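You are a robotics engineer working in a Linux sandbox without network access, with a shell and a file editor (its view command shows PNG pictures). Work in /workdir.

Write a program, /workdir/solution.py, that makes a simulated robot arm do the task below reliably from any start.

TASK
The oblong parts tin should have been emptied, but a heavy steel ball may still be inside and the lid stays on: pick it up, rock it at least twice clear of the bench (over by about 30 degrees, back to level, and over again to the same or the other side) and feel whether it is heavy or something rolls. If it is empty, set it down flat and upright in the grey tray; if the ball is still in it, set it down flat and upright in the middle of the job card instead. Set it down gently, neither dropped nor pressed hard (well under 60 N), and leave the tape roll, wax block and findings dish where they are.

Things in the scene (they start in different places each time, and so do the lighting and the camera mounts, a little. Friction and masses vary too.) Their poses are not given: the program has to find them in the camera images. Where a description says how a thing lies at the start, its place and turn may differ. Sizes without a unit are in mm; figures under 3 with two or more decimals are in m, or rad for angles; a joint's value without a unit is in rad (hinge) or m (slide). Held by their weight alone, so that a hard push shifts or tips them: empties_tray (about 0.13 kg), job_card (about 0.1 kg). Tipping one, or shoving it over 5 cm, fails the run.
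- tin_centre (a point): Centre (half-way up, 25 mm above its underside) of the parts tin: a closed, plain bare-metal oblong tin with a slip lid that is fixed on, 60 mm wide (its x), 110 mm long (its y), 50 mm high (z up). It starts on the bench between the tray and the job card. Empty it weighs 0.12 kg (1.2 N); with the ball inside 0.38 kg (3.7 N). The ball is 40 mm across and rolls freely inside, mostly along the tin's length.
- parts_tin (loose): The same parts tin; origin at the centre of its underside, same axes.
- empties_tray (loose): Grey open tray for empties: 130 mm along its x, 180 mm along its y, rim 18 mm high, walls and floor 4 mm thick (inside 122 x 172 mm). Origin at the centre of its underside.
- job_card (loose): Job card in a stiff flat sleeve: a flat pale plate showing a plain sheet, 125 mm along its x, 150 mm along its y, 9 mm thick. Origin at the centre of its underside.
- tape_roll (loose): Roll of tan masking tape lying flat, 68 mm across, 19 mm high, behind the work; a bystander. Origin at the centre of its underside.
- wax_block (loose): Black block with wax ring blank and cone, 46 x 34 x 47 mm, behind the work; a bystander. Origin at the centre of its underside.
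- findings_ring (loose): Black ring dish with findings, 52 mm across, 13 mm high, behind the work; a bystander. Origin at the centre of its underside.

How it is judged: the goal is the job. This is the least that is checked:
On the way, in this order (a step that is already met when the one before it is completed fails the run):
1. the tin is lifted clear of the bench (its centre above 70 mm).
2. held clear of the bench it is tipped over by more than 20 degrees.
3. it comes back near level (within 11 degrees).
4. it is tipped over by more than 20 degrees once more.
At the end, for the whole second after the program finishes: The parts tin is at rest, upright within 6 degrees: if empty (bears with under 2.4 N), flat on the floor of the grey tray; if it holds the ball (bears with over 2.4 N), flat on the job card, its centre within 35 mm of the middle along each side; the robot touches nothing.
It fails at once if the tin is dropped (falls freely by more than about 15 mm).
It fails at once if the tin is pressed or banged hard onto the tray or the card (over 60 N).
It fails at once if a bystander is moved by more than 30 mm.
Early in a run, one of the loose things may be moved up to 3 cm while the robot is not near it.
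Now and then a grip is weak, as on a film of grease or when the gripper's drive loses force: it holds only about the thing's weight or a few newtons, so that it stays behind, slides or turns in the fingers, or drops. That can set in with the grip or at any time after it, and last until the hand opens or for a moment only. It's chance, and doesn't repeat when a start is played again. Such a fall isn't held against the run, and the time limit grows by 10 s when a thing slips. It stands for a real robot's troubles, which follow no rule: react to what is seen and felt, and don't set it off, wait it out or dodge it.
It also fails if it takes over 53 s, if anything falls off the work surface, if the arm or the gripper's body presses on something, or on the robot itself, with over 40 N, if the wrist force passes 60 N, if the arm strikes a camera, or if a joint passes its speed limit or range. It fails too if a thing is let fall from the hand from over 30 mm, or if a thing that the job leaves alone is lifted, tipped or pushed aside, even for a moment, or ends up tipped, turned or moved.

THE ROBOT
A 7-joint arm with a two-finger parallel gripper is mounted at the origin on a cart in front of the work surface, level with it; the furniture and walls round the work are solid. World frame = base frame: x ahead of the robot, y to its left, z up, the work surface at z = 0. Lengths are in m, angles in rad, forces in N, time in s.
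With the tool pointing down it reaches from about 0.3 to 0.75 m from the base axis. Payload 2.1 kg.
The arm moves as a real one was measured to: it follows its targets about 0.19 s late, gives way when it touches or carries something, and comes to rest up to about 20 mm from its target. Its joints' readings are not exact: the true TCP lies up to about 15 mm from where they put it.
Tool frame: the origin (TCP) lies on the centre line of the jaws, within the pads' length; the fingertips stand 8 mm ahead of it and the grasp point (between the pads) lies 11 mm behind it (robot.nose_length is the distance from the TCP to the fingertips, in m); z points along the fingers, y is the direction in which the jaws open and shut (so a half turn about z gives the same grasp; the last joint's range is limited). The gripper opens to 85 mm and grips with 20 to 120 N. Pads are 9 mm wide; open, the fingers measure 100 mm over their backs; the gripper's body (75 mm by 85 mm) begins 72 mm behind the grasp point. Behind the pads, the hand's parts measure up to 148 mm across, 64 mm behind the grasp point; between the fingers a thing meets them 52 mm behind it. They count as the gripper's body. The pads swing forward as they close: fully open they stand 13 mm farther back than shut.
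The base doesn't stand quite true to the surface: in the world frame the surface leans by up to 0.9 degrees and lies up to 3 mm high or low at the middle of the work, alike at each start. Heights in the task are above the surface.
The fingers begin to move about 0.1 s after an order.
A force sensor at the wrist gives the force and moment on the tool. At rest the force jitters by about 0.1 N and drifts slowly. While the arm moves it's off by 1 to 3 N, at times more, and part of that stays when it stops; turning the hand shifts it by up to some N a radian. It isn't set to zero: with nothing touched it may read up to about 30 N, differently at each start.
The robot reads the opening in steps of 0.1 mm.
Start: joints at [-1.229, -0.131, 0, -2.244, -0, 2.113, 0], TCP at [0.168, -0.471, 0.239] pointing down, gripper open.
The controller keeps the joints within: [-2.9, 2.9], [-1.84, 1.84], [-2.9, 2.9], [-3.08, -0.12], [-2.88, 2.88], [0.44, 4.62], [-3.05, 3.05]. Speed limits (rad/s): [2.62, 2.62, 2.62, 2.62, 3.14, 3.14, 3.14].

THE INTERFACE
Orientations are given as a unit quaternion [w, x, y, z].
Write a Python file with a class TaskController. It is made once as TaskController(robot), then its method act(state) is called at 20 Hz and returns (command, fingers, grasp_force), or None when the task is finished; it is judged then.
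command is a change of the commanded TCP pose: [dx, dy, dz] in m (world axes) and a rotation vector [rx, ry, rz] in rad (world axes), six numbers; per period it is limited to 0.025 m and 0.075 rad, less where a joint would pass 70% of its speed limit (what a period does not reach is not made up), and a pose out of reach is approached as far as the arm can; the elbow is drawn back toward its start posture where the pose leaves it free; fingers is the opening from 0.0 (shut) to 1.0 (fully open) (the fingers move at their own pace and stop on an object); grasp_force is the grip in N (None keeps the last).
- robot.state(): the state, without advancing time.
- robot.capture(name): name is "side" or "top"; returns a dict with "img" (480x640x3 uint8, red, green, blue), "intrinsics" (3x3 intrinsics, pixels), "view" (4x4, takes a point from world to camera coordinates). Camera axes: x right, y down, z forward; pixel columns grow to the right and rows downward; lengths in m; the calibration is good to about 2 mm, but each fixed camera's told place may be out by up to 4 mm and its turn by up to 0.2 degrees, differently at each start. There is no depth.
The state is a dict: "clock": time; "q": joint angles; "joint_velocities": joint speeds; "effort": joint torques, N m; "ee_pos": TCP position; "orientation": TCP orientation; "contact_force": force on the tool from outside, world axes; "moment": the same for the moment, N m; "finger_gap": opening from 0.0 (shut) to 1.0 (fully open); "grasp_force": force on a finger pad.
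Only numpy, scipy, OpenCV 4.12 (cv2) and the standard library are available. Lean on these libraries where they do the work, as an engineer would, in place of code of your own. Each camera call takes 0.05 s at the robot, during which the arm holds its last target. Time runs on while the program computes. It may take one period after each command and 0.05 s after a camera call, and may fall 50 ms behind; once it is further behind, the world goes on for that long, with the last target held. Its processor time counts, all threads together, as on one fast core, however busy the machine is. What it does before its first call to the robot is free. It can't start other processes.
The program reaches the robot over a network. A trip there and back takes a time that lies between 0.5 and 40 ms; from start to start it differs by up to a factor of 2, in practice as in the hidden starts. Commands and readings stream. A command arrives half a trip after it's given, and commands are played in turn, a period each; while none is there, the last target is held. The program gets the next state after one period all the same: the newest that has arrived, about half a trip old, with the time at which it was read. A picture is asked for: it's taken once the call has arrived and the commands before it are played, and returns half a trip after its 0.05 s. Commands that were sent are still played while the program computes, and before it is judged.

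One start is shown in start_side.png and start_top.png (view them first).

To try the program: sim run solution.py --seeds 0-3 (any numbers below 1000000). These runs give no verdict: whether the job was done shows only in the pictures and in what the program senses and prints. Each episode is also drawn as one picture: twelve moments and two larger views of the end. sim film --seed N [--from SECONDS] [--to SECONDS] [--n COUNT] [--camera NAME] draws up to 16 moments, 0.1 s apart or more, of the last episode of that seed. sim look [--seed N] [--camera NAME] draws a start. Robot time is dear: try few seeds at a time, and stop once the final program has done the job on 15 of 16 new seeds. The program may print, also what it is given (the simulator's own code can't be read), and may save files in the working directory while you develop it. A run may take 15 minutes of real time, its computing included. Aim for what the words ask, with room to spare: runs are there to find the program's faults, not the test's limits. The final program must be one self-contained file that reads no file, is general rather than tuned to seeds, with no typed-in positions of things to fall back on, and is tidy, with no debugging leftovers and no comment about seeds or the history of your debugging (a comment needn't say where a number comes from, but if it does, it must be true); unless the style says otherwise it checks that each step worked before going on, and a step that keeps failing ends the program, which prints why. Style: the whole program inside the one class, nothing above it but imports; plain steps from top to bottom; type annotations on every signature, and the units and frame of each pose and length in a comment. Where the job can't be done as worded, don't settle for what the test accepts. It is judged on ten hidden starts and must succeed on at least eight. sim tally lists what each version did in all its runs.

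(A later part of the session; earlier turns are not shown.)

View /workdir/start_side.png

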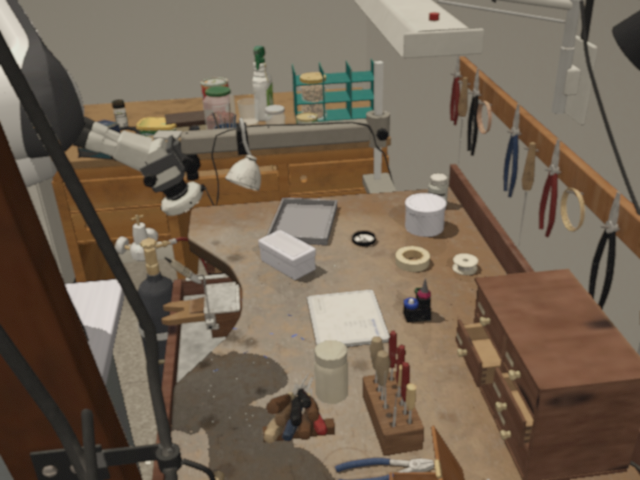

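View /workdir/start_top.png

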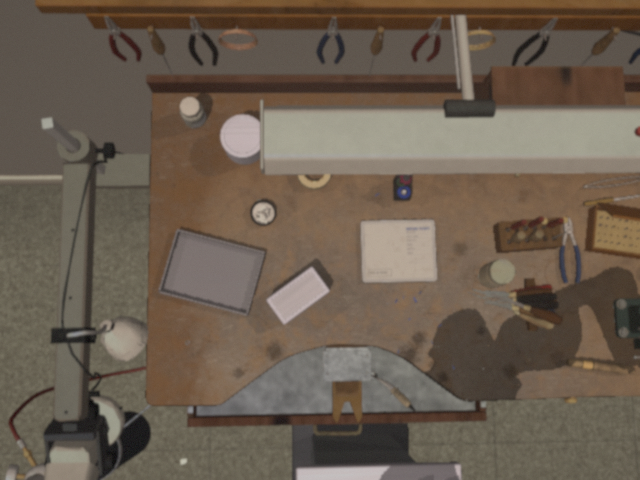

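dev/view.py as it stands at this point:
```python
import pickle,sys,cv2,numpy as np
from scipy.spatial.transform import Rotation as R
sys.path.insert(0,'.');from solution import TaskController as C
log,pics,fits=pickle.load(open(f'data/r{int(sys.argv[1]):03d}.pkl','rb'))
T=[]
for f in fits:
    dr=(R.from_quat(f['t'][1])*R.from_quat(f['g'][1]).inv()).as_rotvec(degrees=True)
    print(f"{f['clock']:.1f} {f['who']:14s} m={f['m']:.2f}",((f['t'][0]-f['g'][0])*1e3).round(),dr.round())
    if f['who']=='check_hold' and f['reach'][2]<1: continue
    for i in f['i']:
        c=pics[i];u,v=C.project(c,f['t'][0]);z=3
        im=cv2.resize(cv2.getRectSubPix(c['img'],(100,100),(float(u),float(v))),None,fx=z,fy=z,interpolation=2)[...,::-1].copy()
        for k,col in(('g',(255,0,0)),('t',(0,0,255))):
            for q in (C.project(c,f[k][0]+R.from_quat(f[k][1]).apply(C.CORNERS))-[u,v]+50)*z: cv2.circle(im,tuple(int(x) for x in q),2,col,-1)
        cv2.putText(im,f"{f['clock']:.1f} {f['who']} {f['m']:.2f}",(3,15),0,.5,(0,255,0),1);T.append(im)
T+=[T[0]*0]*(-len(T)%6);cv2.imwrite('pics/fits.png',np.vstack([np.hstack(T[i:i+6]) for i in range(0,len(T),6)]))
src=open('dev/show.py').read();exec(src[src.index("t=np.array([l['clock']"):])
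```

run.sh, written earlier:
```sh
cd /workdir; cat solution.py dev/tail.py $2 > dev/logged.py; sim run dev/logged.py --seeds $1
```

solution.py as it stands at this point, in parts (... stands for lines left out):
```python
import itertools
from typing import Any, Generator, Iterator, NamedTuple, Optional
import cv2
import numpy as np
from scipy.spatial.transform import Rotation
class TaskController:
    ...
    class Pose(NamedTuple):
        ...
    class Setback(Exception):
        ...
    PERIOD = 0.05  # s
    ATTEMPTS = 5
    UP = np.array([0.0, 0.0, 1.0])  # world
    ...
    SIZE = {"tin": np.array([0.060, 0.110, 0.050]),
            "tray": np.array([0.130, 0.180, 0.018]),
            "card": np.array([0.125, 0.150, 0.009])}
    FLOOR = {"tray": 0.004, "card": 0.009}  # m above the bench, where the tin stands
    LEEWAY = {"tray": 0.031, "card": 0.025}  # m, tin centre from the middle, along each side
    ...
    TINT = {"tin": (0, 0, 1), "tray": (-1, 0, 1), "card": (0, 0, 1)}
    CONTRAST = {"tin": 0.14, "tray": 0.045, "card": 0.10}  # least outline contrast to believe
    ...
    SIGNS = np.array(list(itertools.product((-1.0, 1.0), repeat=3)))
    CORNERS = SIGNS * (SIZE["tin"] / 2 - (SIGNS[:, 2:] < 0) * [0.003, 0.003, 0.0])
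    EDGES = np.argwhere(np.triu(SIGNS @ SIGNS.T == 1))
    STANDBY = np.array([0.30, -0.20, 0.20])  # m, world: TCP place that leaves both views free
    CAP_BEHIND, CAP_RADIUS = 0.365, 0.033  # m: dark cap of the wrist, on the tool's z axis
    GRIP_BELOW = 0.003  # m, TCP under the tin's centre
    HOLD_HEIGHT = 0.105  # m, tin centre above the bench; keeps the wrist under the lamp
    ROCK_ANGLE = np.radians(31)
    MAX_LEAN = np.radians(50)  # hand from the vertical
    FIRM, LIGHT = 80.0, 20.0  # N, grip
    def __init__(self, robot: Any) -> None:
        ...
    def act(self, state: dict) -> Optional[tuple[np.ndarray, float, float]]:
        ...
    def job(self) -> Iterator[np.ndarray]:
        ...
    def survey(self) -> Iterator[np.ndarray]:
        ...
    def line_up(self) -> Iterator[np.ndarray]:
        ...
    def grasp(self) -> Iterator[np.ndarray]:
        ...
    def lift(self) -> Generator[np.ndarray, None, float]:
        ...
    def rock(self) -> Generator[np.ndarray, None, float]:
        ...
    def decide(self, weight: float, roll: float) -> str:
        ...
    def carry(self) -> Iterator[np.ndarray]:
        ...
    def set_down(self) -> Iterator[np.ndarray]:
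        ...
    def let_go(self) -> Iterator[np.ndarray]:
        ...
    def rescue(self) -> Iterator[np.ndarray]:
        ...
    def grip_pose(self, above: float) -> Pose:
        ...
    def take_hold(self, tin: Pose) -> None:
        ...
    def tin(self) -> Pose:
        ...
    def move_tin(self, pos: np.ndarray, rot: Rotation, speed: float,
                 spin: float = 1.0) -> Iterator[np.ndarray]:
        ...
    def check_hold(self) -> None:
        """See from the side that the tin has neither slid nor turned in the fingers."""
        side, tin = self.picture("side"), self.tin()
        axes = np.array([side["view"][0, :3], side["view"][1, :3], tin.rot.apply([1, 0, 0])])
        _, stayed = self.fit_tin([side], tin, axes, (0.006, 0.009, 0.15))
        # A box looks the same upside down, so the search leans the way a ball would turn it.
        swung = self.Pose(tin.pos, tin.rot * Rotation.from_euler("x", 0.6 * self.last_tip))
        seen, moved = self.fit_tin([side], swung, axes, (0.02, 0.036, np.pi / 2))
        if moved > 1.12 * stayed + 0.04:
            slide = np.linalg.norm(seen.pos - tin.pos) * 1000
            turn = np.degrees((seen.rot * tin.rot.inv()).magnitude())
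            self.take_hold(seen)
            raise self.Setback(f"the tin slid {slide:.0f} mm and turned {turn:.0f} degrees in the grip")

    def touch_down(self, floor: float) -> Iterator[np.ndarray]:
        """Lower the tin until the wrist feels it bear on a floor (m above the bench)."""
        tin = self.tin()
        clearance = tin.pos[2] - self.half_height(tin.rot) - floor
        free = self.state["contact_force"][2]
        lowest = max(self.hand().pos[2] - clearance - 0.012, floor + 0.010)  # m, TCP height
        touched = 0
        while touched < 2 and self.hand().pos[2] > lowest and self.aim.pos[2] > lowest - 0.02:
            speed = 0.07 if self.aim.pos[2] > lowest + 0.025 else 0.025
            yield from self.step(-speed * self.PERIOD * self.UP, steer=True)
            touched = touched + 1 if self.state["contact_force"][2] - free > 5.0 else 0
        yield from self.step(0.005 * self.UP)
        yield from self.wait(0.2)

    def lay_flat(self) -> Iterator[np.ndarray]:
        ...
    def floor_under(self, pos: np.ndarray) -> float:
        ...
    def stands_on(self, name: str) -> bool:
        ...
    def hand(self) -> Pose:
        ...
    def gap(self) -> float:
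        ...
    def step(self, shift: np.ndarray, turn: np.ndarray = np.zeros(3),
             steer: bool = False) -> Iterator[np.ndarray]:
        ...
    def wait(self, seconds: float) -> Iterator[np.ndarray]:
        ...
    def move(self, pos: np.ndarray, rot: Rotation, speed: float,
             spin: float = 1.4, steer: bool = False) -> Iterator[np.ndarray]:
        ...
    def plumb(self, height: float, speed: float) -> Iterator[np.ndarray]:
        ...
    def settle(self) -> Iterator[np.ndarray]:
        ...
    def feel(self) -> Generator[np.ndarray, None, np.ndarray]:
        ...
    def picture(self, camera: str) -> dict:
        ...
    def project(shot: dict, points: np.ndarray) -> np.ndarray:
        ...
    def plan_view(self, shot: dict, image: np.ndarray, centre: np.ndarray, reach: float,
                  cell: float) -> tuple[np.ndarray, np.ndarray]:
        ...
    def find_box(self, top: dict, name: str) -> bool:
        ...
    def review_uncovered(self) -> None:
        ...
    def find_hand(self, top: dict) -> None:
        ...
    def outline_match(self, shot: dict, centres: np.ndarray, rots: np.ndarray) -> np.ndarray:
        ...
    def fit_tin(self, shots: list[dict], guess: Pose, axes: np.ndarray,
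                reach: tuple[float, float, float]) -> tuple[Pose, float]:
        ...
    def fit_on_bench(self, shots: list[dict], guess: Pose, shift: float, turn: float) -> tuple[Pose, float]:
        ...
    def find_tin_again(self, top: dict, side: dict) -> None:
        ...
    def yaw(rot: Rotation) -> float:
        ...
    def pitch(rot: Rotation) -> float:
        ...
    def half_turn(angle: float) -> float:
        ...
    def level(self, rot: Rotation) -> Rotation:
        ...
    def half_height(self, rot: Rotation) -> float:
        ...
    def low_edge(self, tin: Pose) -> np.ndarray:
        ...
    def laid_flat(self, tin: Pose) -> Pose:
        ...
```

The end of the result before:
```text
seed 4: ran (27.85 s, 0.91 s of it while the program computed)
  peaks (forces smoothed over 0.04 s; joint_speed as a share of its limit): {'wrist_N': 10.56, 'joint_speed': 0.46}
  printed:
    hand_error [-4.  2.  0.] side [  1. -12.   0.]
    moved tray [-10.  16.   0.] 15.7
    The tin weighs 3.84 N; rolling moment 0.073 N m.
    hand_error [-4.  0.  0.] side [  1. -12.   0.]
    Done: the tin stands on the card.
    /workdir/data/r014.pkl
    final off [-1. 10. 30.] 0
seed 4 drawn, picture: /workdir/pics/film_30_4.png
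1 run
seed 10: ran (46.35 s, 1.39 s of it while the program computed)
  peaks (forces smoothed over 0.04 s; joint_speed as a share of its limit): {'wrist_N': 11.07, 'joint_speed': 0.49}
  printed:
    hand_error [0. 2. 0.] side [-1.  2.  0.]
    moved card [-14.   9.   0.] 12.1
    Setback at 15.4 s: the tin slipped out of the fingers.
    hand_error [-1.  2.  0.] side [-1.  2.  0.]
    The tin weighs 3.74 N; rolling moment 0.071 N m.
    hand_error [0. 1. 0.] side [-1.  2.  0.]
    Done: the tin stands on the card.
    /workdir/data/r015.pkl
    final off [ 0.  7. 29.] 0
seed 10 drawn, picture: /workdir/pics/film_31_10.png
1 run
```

```bash
cd /workdir; cat > dev/t4.py <<'E'
    def grip_pose(s,above):
        p,r=super().grip_pose(above)
        return s.Pose(p+(0 if hasattr(s,'t0') else s.seen['tin'].rot.apply([0,.014,0])),r)
E
sed "s/%s/'rock',0.3,20,0.699/" dev/t2.py | cat - dev/t4.py > dev/t3.py; bash dev/run.sh 4 dev/t3.py; python dev/view.py 16
```

View /workdir/pics/fits.png

View /workdir/pics/plot.png

```text
seed 4: ran (30.32 s, 0.83 s of it while the program computed)
  peaks (forces smoothed over 0.04 s; joint_speed as a share of its limit): {'wrist_N': 10.71, 'joint_speed': 0.44}
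  printed:
    hand_error [-4.  2.  0.] side [  1. -12.   0.]
    moved tray [-10.  16.   0.] 15.7
    The tin weighs 3.67 N; rolling moment 0.070 N m.
    hand_error [-4.  0.  0.] side [  1. -12.   0.]
    Done: the tin stands on the card.
    /workdir/data/r016.pkl
    final off [-0. 11. 30.] 0
seed 4 drawn, picture: /workdir/pics/film_32_4.png
1 run
1.6 survey         m=2.00 [0. 1. 0.] [0. 0. 1.]
1.6 survey         m=1.48 [  1. -12.   0.] [0. 0. 0.]
4.5 line_up        m=1.02 [0. 0. 0.] [0. 0. 0.]
4.5 line_up        m=1.18 [-1. -2.  0.] [0. 0. 2.]
7.7 grasp          m=0.78 [-1.  1.  0.] [0. 0. 0.]
9.2 check_hold     m=0.88 [1. 3. 6.] [ 5. -2.  0.]
9.2 check_hold     m=0.88 [1. 3. 6.] [ 5. -2.  0.]
13.7 check_hold     m=1.08 [-1.  2.  3.] [ 6. -2.  0.]
13.7 check_hold     m=1.08 [-1.  2.  3.] [-26.  11.  -0.]
17.4 check_hold     m=0.87 [0. 3. 5.] [ 8. -3.  0.]
17.4 check_hold     m=0.90 [0. 4. 6.] [ 41. -18.   0.]
21.8 check_hold     m=1.09 [-5.  3.  3.] [6. 1. 0.]
21.8 check_hold     m=1.09 [-5.  3.  3.] [39. 10.  0.]
28.4 find_tin_again m=1.34 [-5.  8.  0.] [0. 0. 0.]
28.4 find_tin_again m=0.38 [  6. -20.   0.] [  0.   0. -10.]
28.4 find_tin_again m=0.69 [  8. -48.   0.] [ 0.  0. 30.]
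28.4 find_tin_again m=0.69 [  8. -48.   0.] [  0.   0. -30.]
28.4 find_tin_again m=1.44 [-0.  1.  2.] [2. 1. 0.]
```

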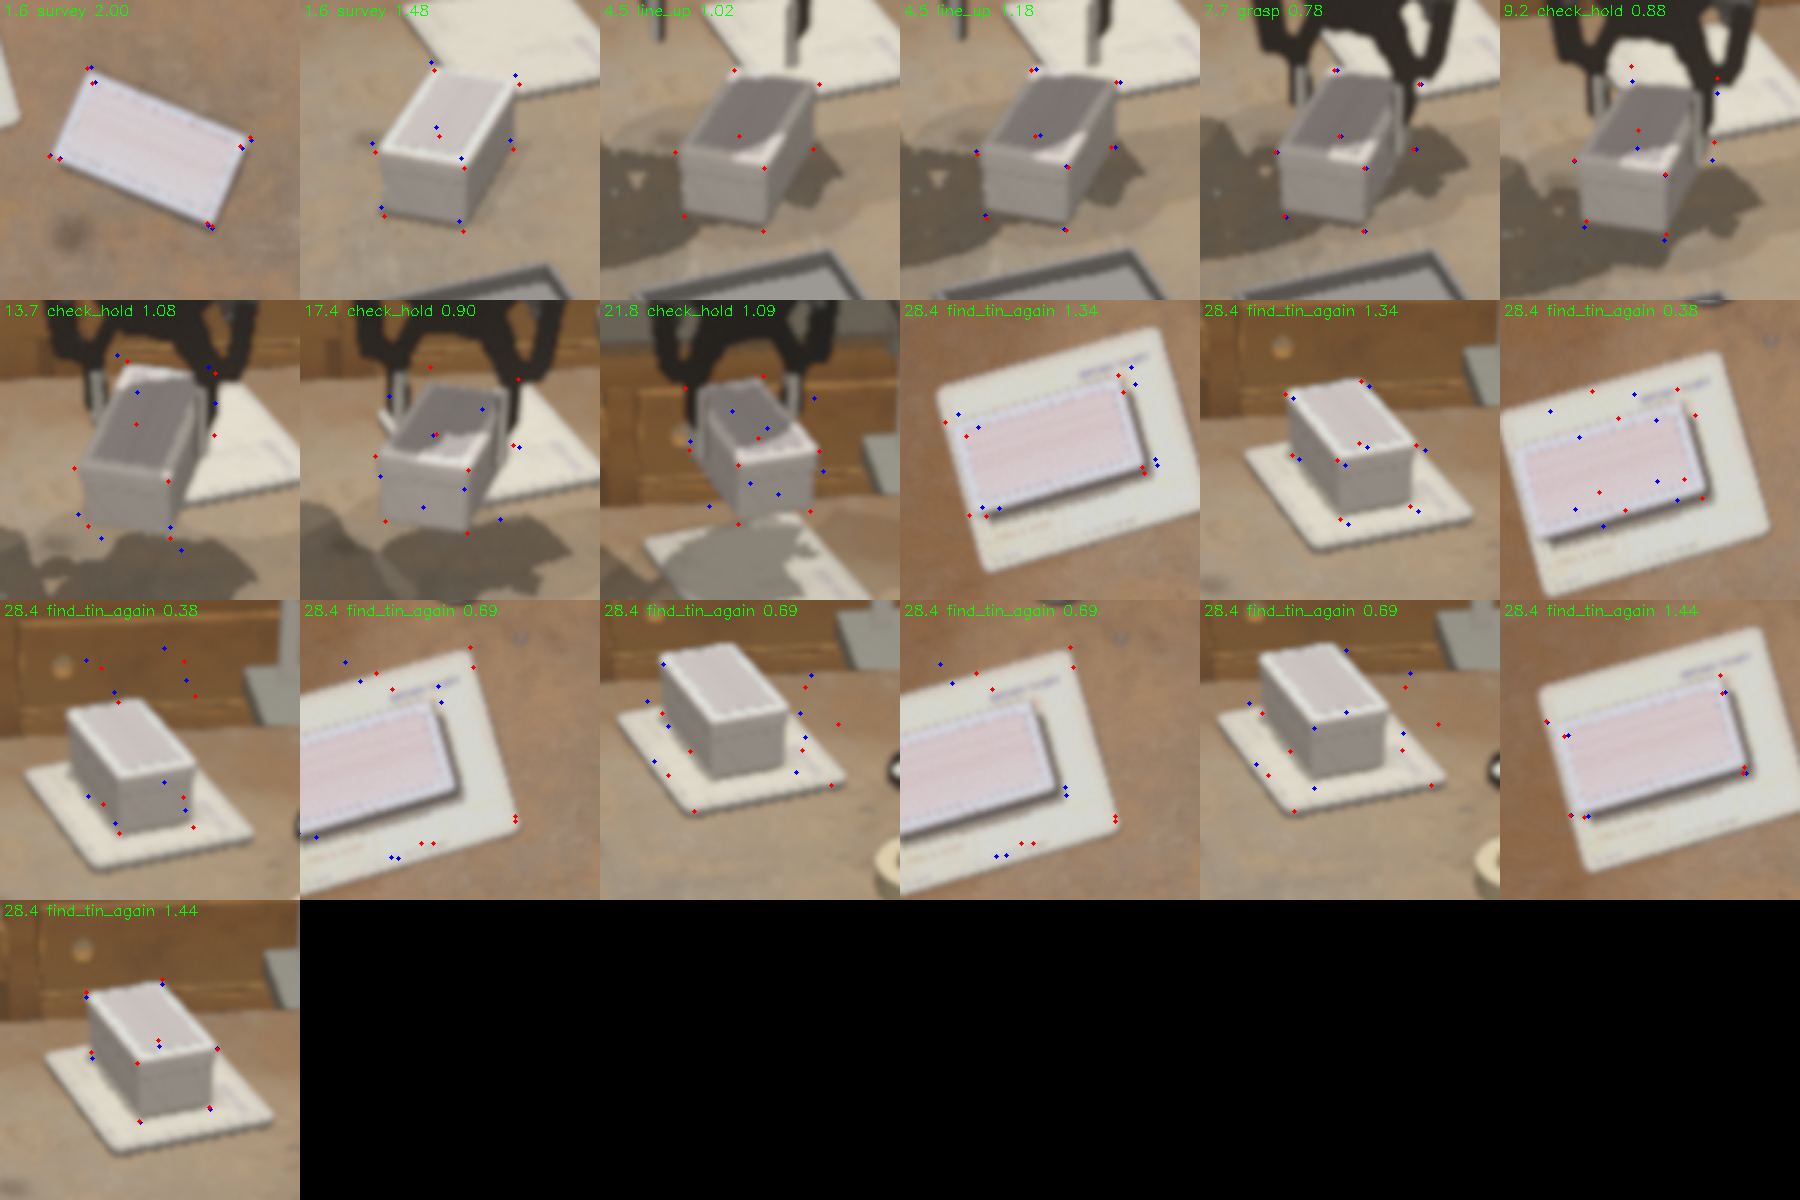

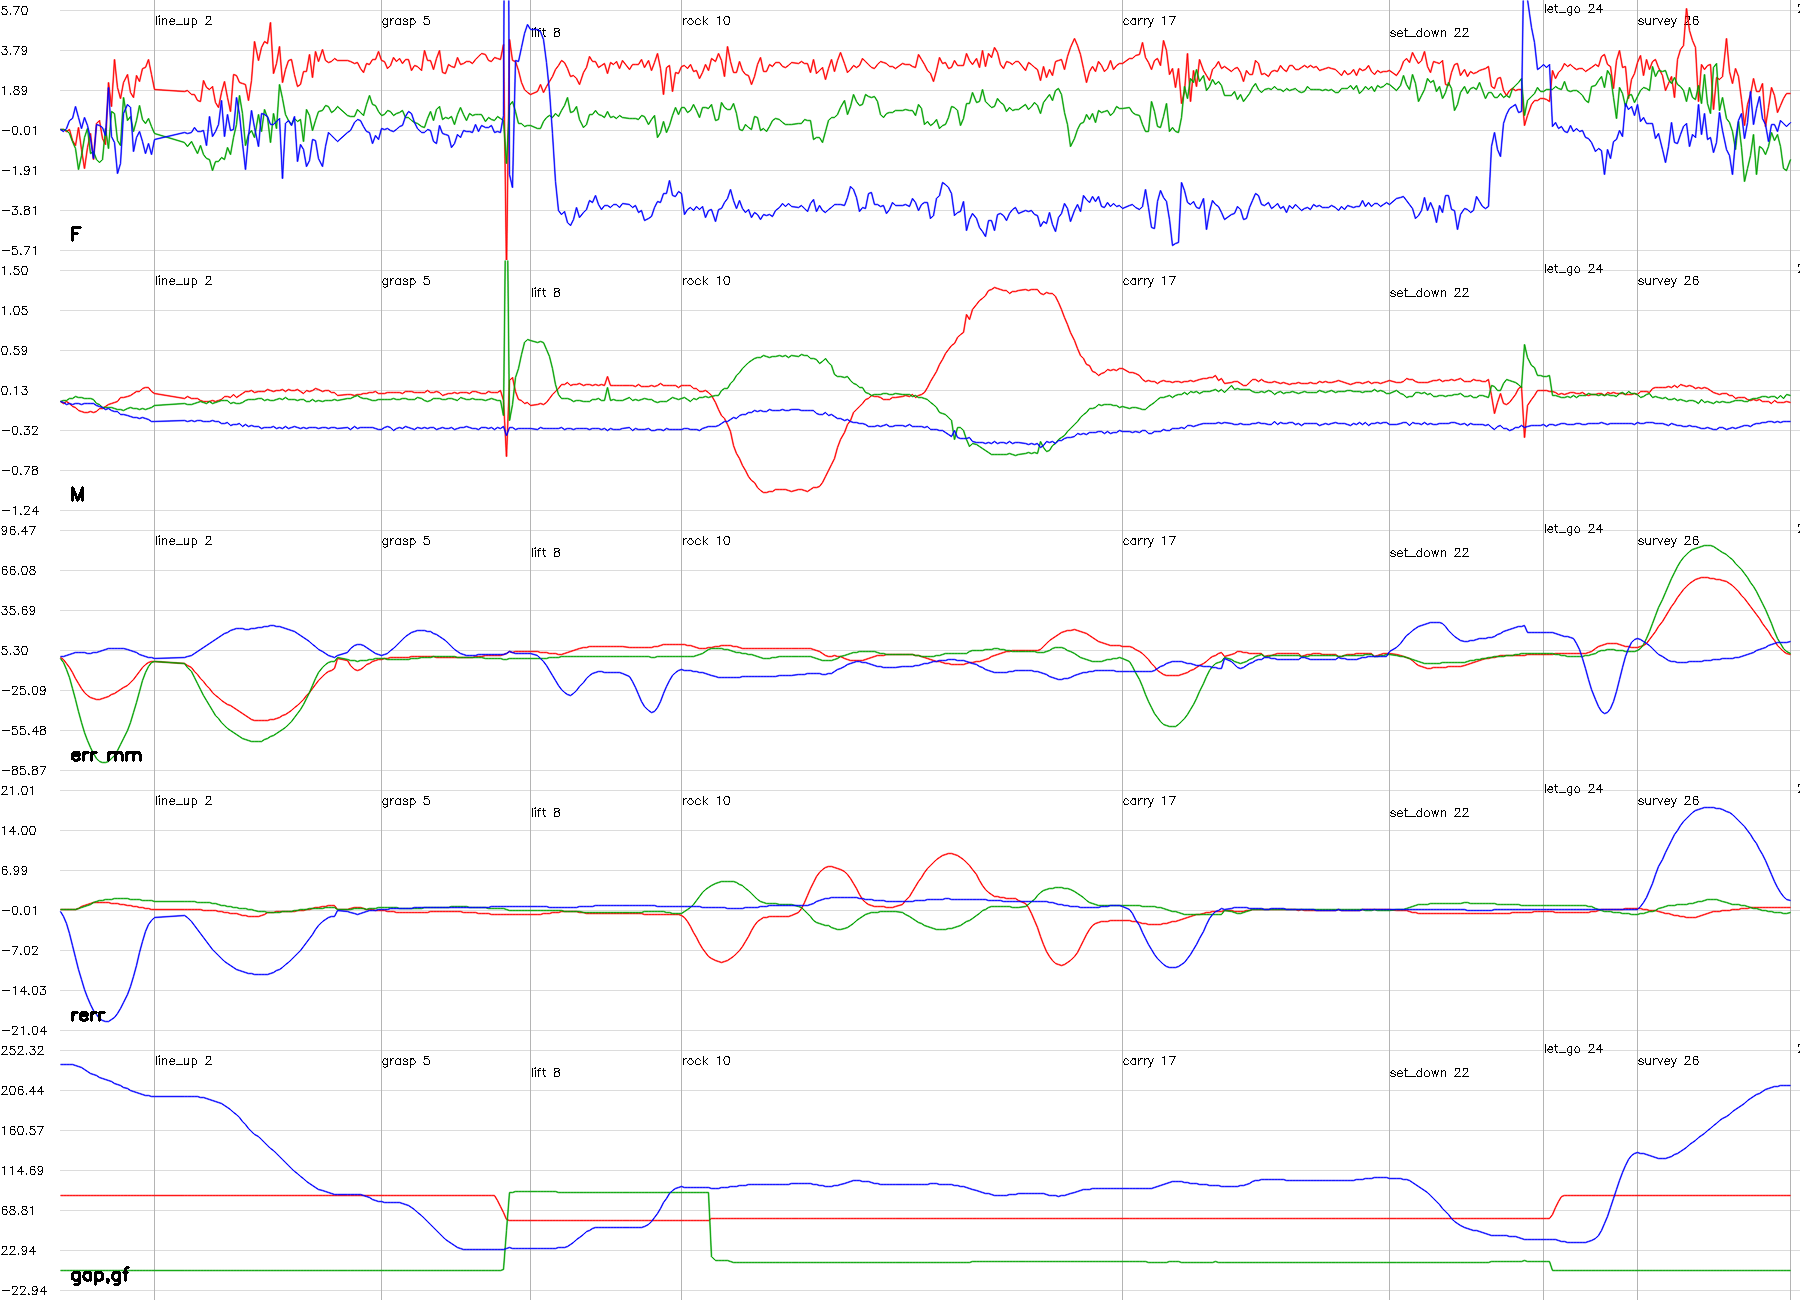

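```bash
cd /workdir; sed -i 's/\[2\] - free > 5.0 else 0/[2] - free > 6.5 else 0/; s/(0.006, 0.009, 0.15))/(0.007, 0.010, 0.19))/' solution.py
cat > dev/t5.py <<'E'
Logged=TaskController
class TaskController(Logged):
    MODE=%s
    staged=False
    def grip_pose(s,above):
        p,r=super().grip_pose(above)
        if s.staged: return s.Pose(p,r)
        s.upright=r
        return s.Pose(p+[0,0,.006],Rotation.from_rotvec(s.seen['tin'].rot.apply([-s.MODE[1]*np.radians(50),0,0]))*r)
    def lift(s):
        if s.staged: return (yield from super().lift())
        s.staged=True;t=s.tin();sg=s.MODE[1]
        pos=np.r_[t.pos[:2],.105]
        yield from s.move_tin(pos,t.rot,.15)
        s.last_tip=sg
        if s.MODE[0]=='swivel':
            yield from s.move_tin(pos,t.rot*Rotation.from_euler('x',sg*np.radians(62)),.15)
            yield from s.wait(.5)
            s.held=s.Pose(np.array([0,0,-.003]),s.upright.inv()*t.rot)
            s.check_hold();print('MISSED');return 0
        yield from s.move_tin(pos,t.rot*Rotation.from_euler('x',sg*np.pi/2),.15)
        yield from s.wait(.4)
        yield from s.touch_down(0)
        s.seen['tin']=s.Pose(t.pos,t.rot);s.held=None
        raise s.Setback('staged on end')
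E
sed "s/%s/'swivel',1/" dev/t5.py > dev/t3.py; bash dev/run.sh 5 dev/t3.py; sed "s/%s/'end',-1/" dev/t5.py > dev/t3.py; bash dev/run.sh 8 dev/t3.py; python dev/view.py 17|head -14; cp pics/plot.png pics/a.png; python dev/view.py 18|head -24; sim film --seed 5 --from 10 --to 20 --n 12;  sim film --seed 8 --from 13 --to 34 --n 16
```

```text
seed 5: ran (46.44 s, 1.45 s of it while the program computed)
  peaks (forces smoothed over 0.04 s; joint_speed as a share of its limit): {'wrist_N': 12.53, 'joint_speed': 0.42}
  printed:
    hand_error [0. 0. 0.] side [-2. -4.  0.]
    Setback at 12.4 s: the tin slid 7 mm and turned 42 degrees in the grip.
    moved tray [ 18. -12.   0.] 20.0
    hand_error [-1.  1.  0.] side [-2. -4.  0.]
    The tin weighs 3.80 N; rolling moment 0.052 N m.
    hand_error [-1. -1.  0.] side [-2. -4.  0.]
    Done: the tin stands on the card.
    /workdir/data/r017.pkl
    final off [ 3. 10. 30.] 0
seed 5 drawn, picture: /workdir/pics/film_33_5.png
1 run
seed 8: stopped at 53.00 s: out of time (53.0 s, 1.98 s of it while the program computed)
  peaks (forces smoothed over 0.04 s; joint_speed as a share of its limit): {'wrist_N': 15.21, 'joint_speed': 0.66}
  printed:
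    hand_error [0. 0. 0.] side [  1. -10.   0.]
    Setback at 13.6 s: staged on end.
    moved tray [15.  7.  0.] 16.7
    hand_error [0. 0. 0.] side [  1. -10.   0.]
    Setback at 22.8 s: the tin stands on its end.
    hand_error [-1.  1.  0.] side [  1. -10.   0.]
    Setback at 38.2 s: the tin slid 11 mm and turned 14 degrees in the grip.
    hand_error [-2.  1.  0.] side [  1. -10.   0.]
seed 8 drawn, picture: /workdir/pics/film_34_8.png
1 run
1.5 survey         m=2.00 [0. 0. 0.] [0. 0. 2.]
1.5 survey         m=1.33 [-2. -4.  0.] [0. 0. 0.]
4.4 line_up        m=1.35 [1. 3. 0.] [0. 0. 0.]
4.4 line_up        m=1.35 [0. 3. 0.] [0. 0. 1.]
9.3 grasp          m=1.06 [-12.   2.   0.] [0. 0. 0.]
12.4 check_hold     m=0.63 [-7. -1. -3.] [-6.  1.  0.]
12.4 check_hold     m=0.86 [-7. -1. -3.] [ 8. -2. -0.]
20.0 find_tin_again m=1.65 [4. 8. 0.] [ 0.  0. -1.]
20.0 find_tin_again m=0.60 [ -7. -19.   0.] [ 0.  0. -1.]
20.0 find_tin_again m=0.64 [ 24. -22.   0.] [ 0.  0. 29.]
20.0 find_tin_again m=0.63 [ 24. -22.   0.] [ -0.  -0. -30.]
20.0 find_tin_again m=1.65 [-0. -0.  0.] [0. 0. 0.]
23.0 line_up        m=1.20 [0. 3. 0.] [0. 0. 0.]
23.0 line_up        m=1.21 [0. 3. 0.] [0. 0. 1.]
1.6 survey         m=2.04 [-1.  1.  0.] [0. 0. 0.]
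1.6 survey         m=1.51 [  1. -10.   0.] [0. 0. 0.]
4.3 line_up        m=1.29 [-0.  0.  0.] [0. 0. 0.]
4.3 line_up        m=1.29 [-0.  0.  0.] [0. 0. 0.]
7.5 grasp          m=0.69 [1. 1. 0.] [0. 0. 0.]
16.7 find_tin_again m=0.55 [ 12. -33.   0.] [ 0.  0. -5.]
16.7 find_tin_again m=1.32 [-2. -4.  0.] [-0. -0. -5.]
16.7 find_tin_again m=0.47 [-28. -60.   0.] [ 0.  0. 10.]
16.7 find_tin_again m=0.42 [28. -1.  0.] [  0.   0. -30.]
16.7 find_tin_again m=1.33 [-0.  0.  0.] [1. 0. 0.]
19.7 line_up        m=1.47 [0. 0. 0.] [ 0. -0.  0.]
19.7 line_up        m=1.52 [1. 0. 0.] [ 0. -0. -2.]
22.8 grasp          m=1.33 [-2. -1.  0.] [ 0. -0.  0.]
30.3 find_tin_again m=1.44 [-12.  24.   0.] [ 0.  0. -2.]
30.3 find_tin_again m=0.43 [-15.  18.   0.] [ 0. -0. -2.]
30.3 find_tin_again m=0.59 [ 6. 54.  0.] [ 0.  0. 27.]
30.3 find_tin_again m=0.54 [ 5. 56.  0.] [  0.   0. -30.]
30.3 find_tin_again m=1.66 [ 1. -3. 11.] [-11.  -3.   0.]
33.0 line_up        m=0.74 [0. 1. 0.] [0. 0. 0.]
33.0 line_up        m=0.85 [-3. 27.  0.] [0. 0. 5.]
36.8 grasp          m=0.31 [1. 0. 0.] [0. 0. 0.]
38.2 check_hold     m=0.62 [-6.  6.  8.] [-10.  -3.  -0.]
38.2 check_hold     m=0.90 [-8.  5.  6.] [19.  5.  0.]
44.1 find_tin_again m=1.45 [8. 5. 0.] [ 0.  0. -5.]
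picture: /workdir/pics/part_2_5.png
picture: /workdir/pics/part_3_8.png
```

View /workdir/pics/part_2_5.png

View /workdir/pics/fits.png

View /workdir/pics/plot.png

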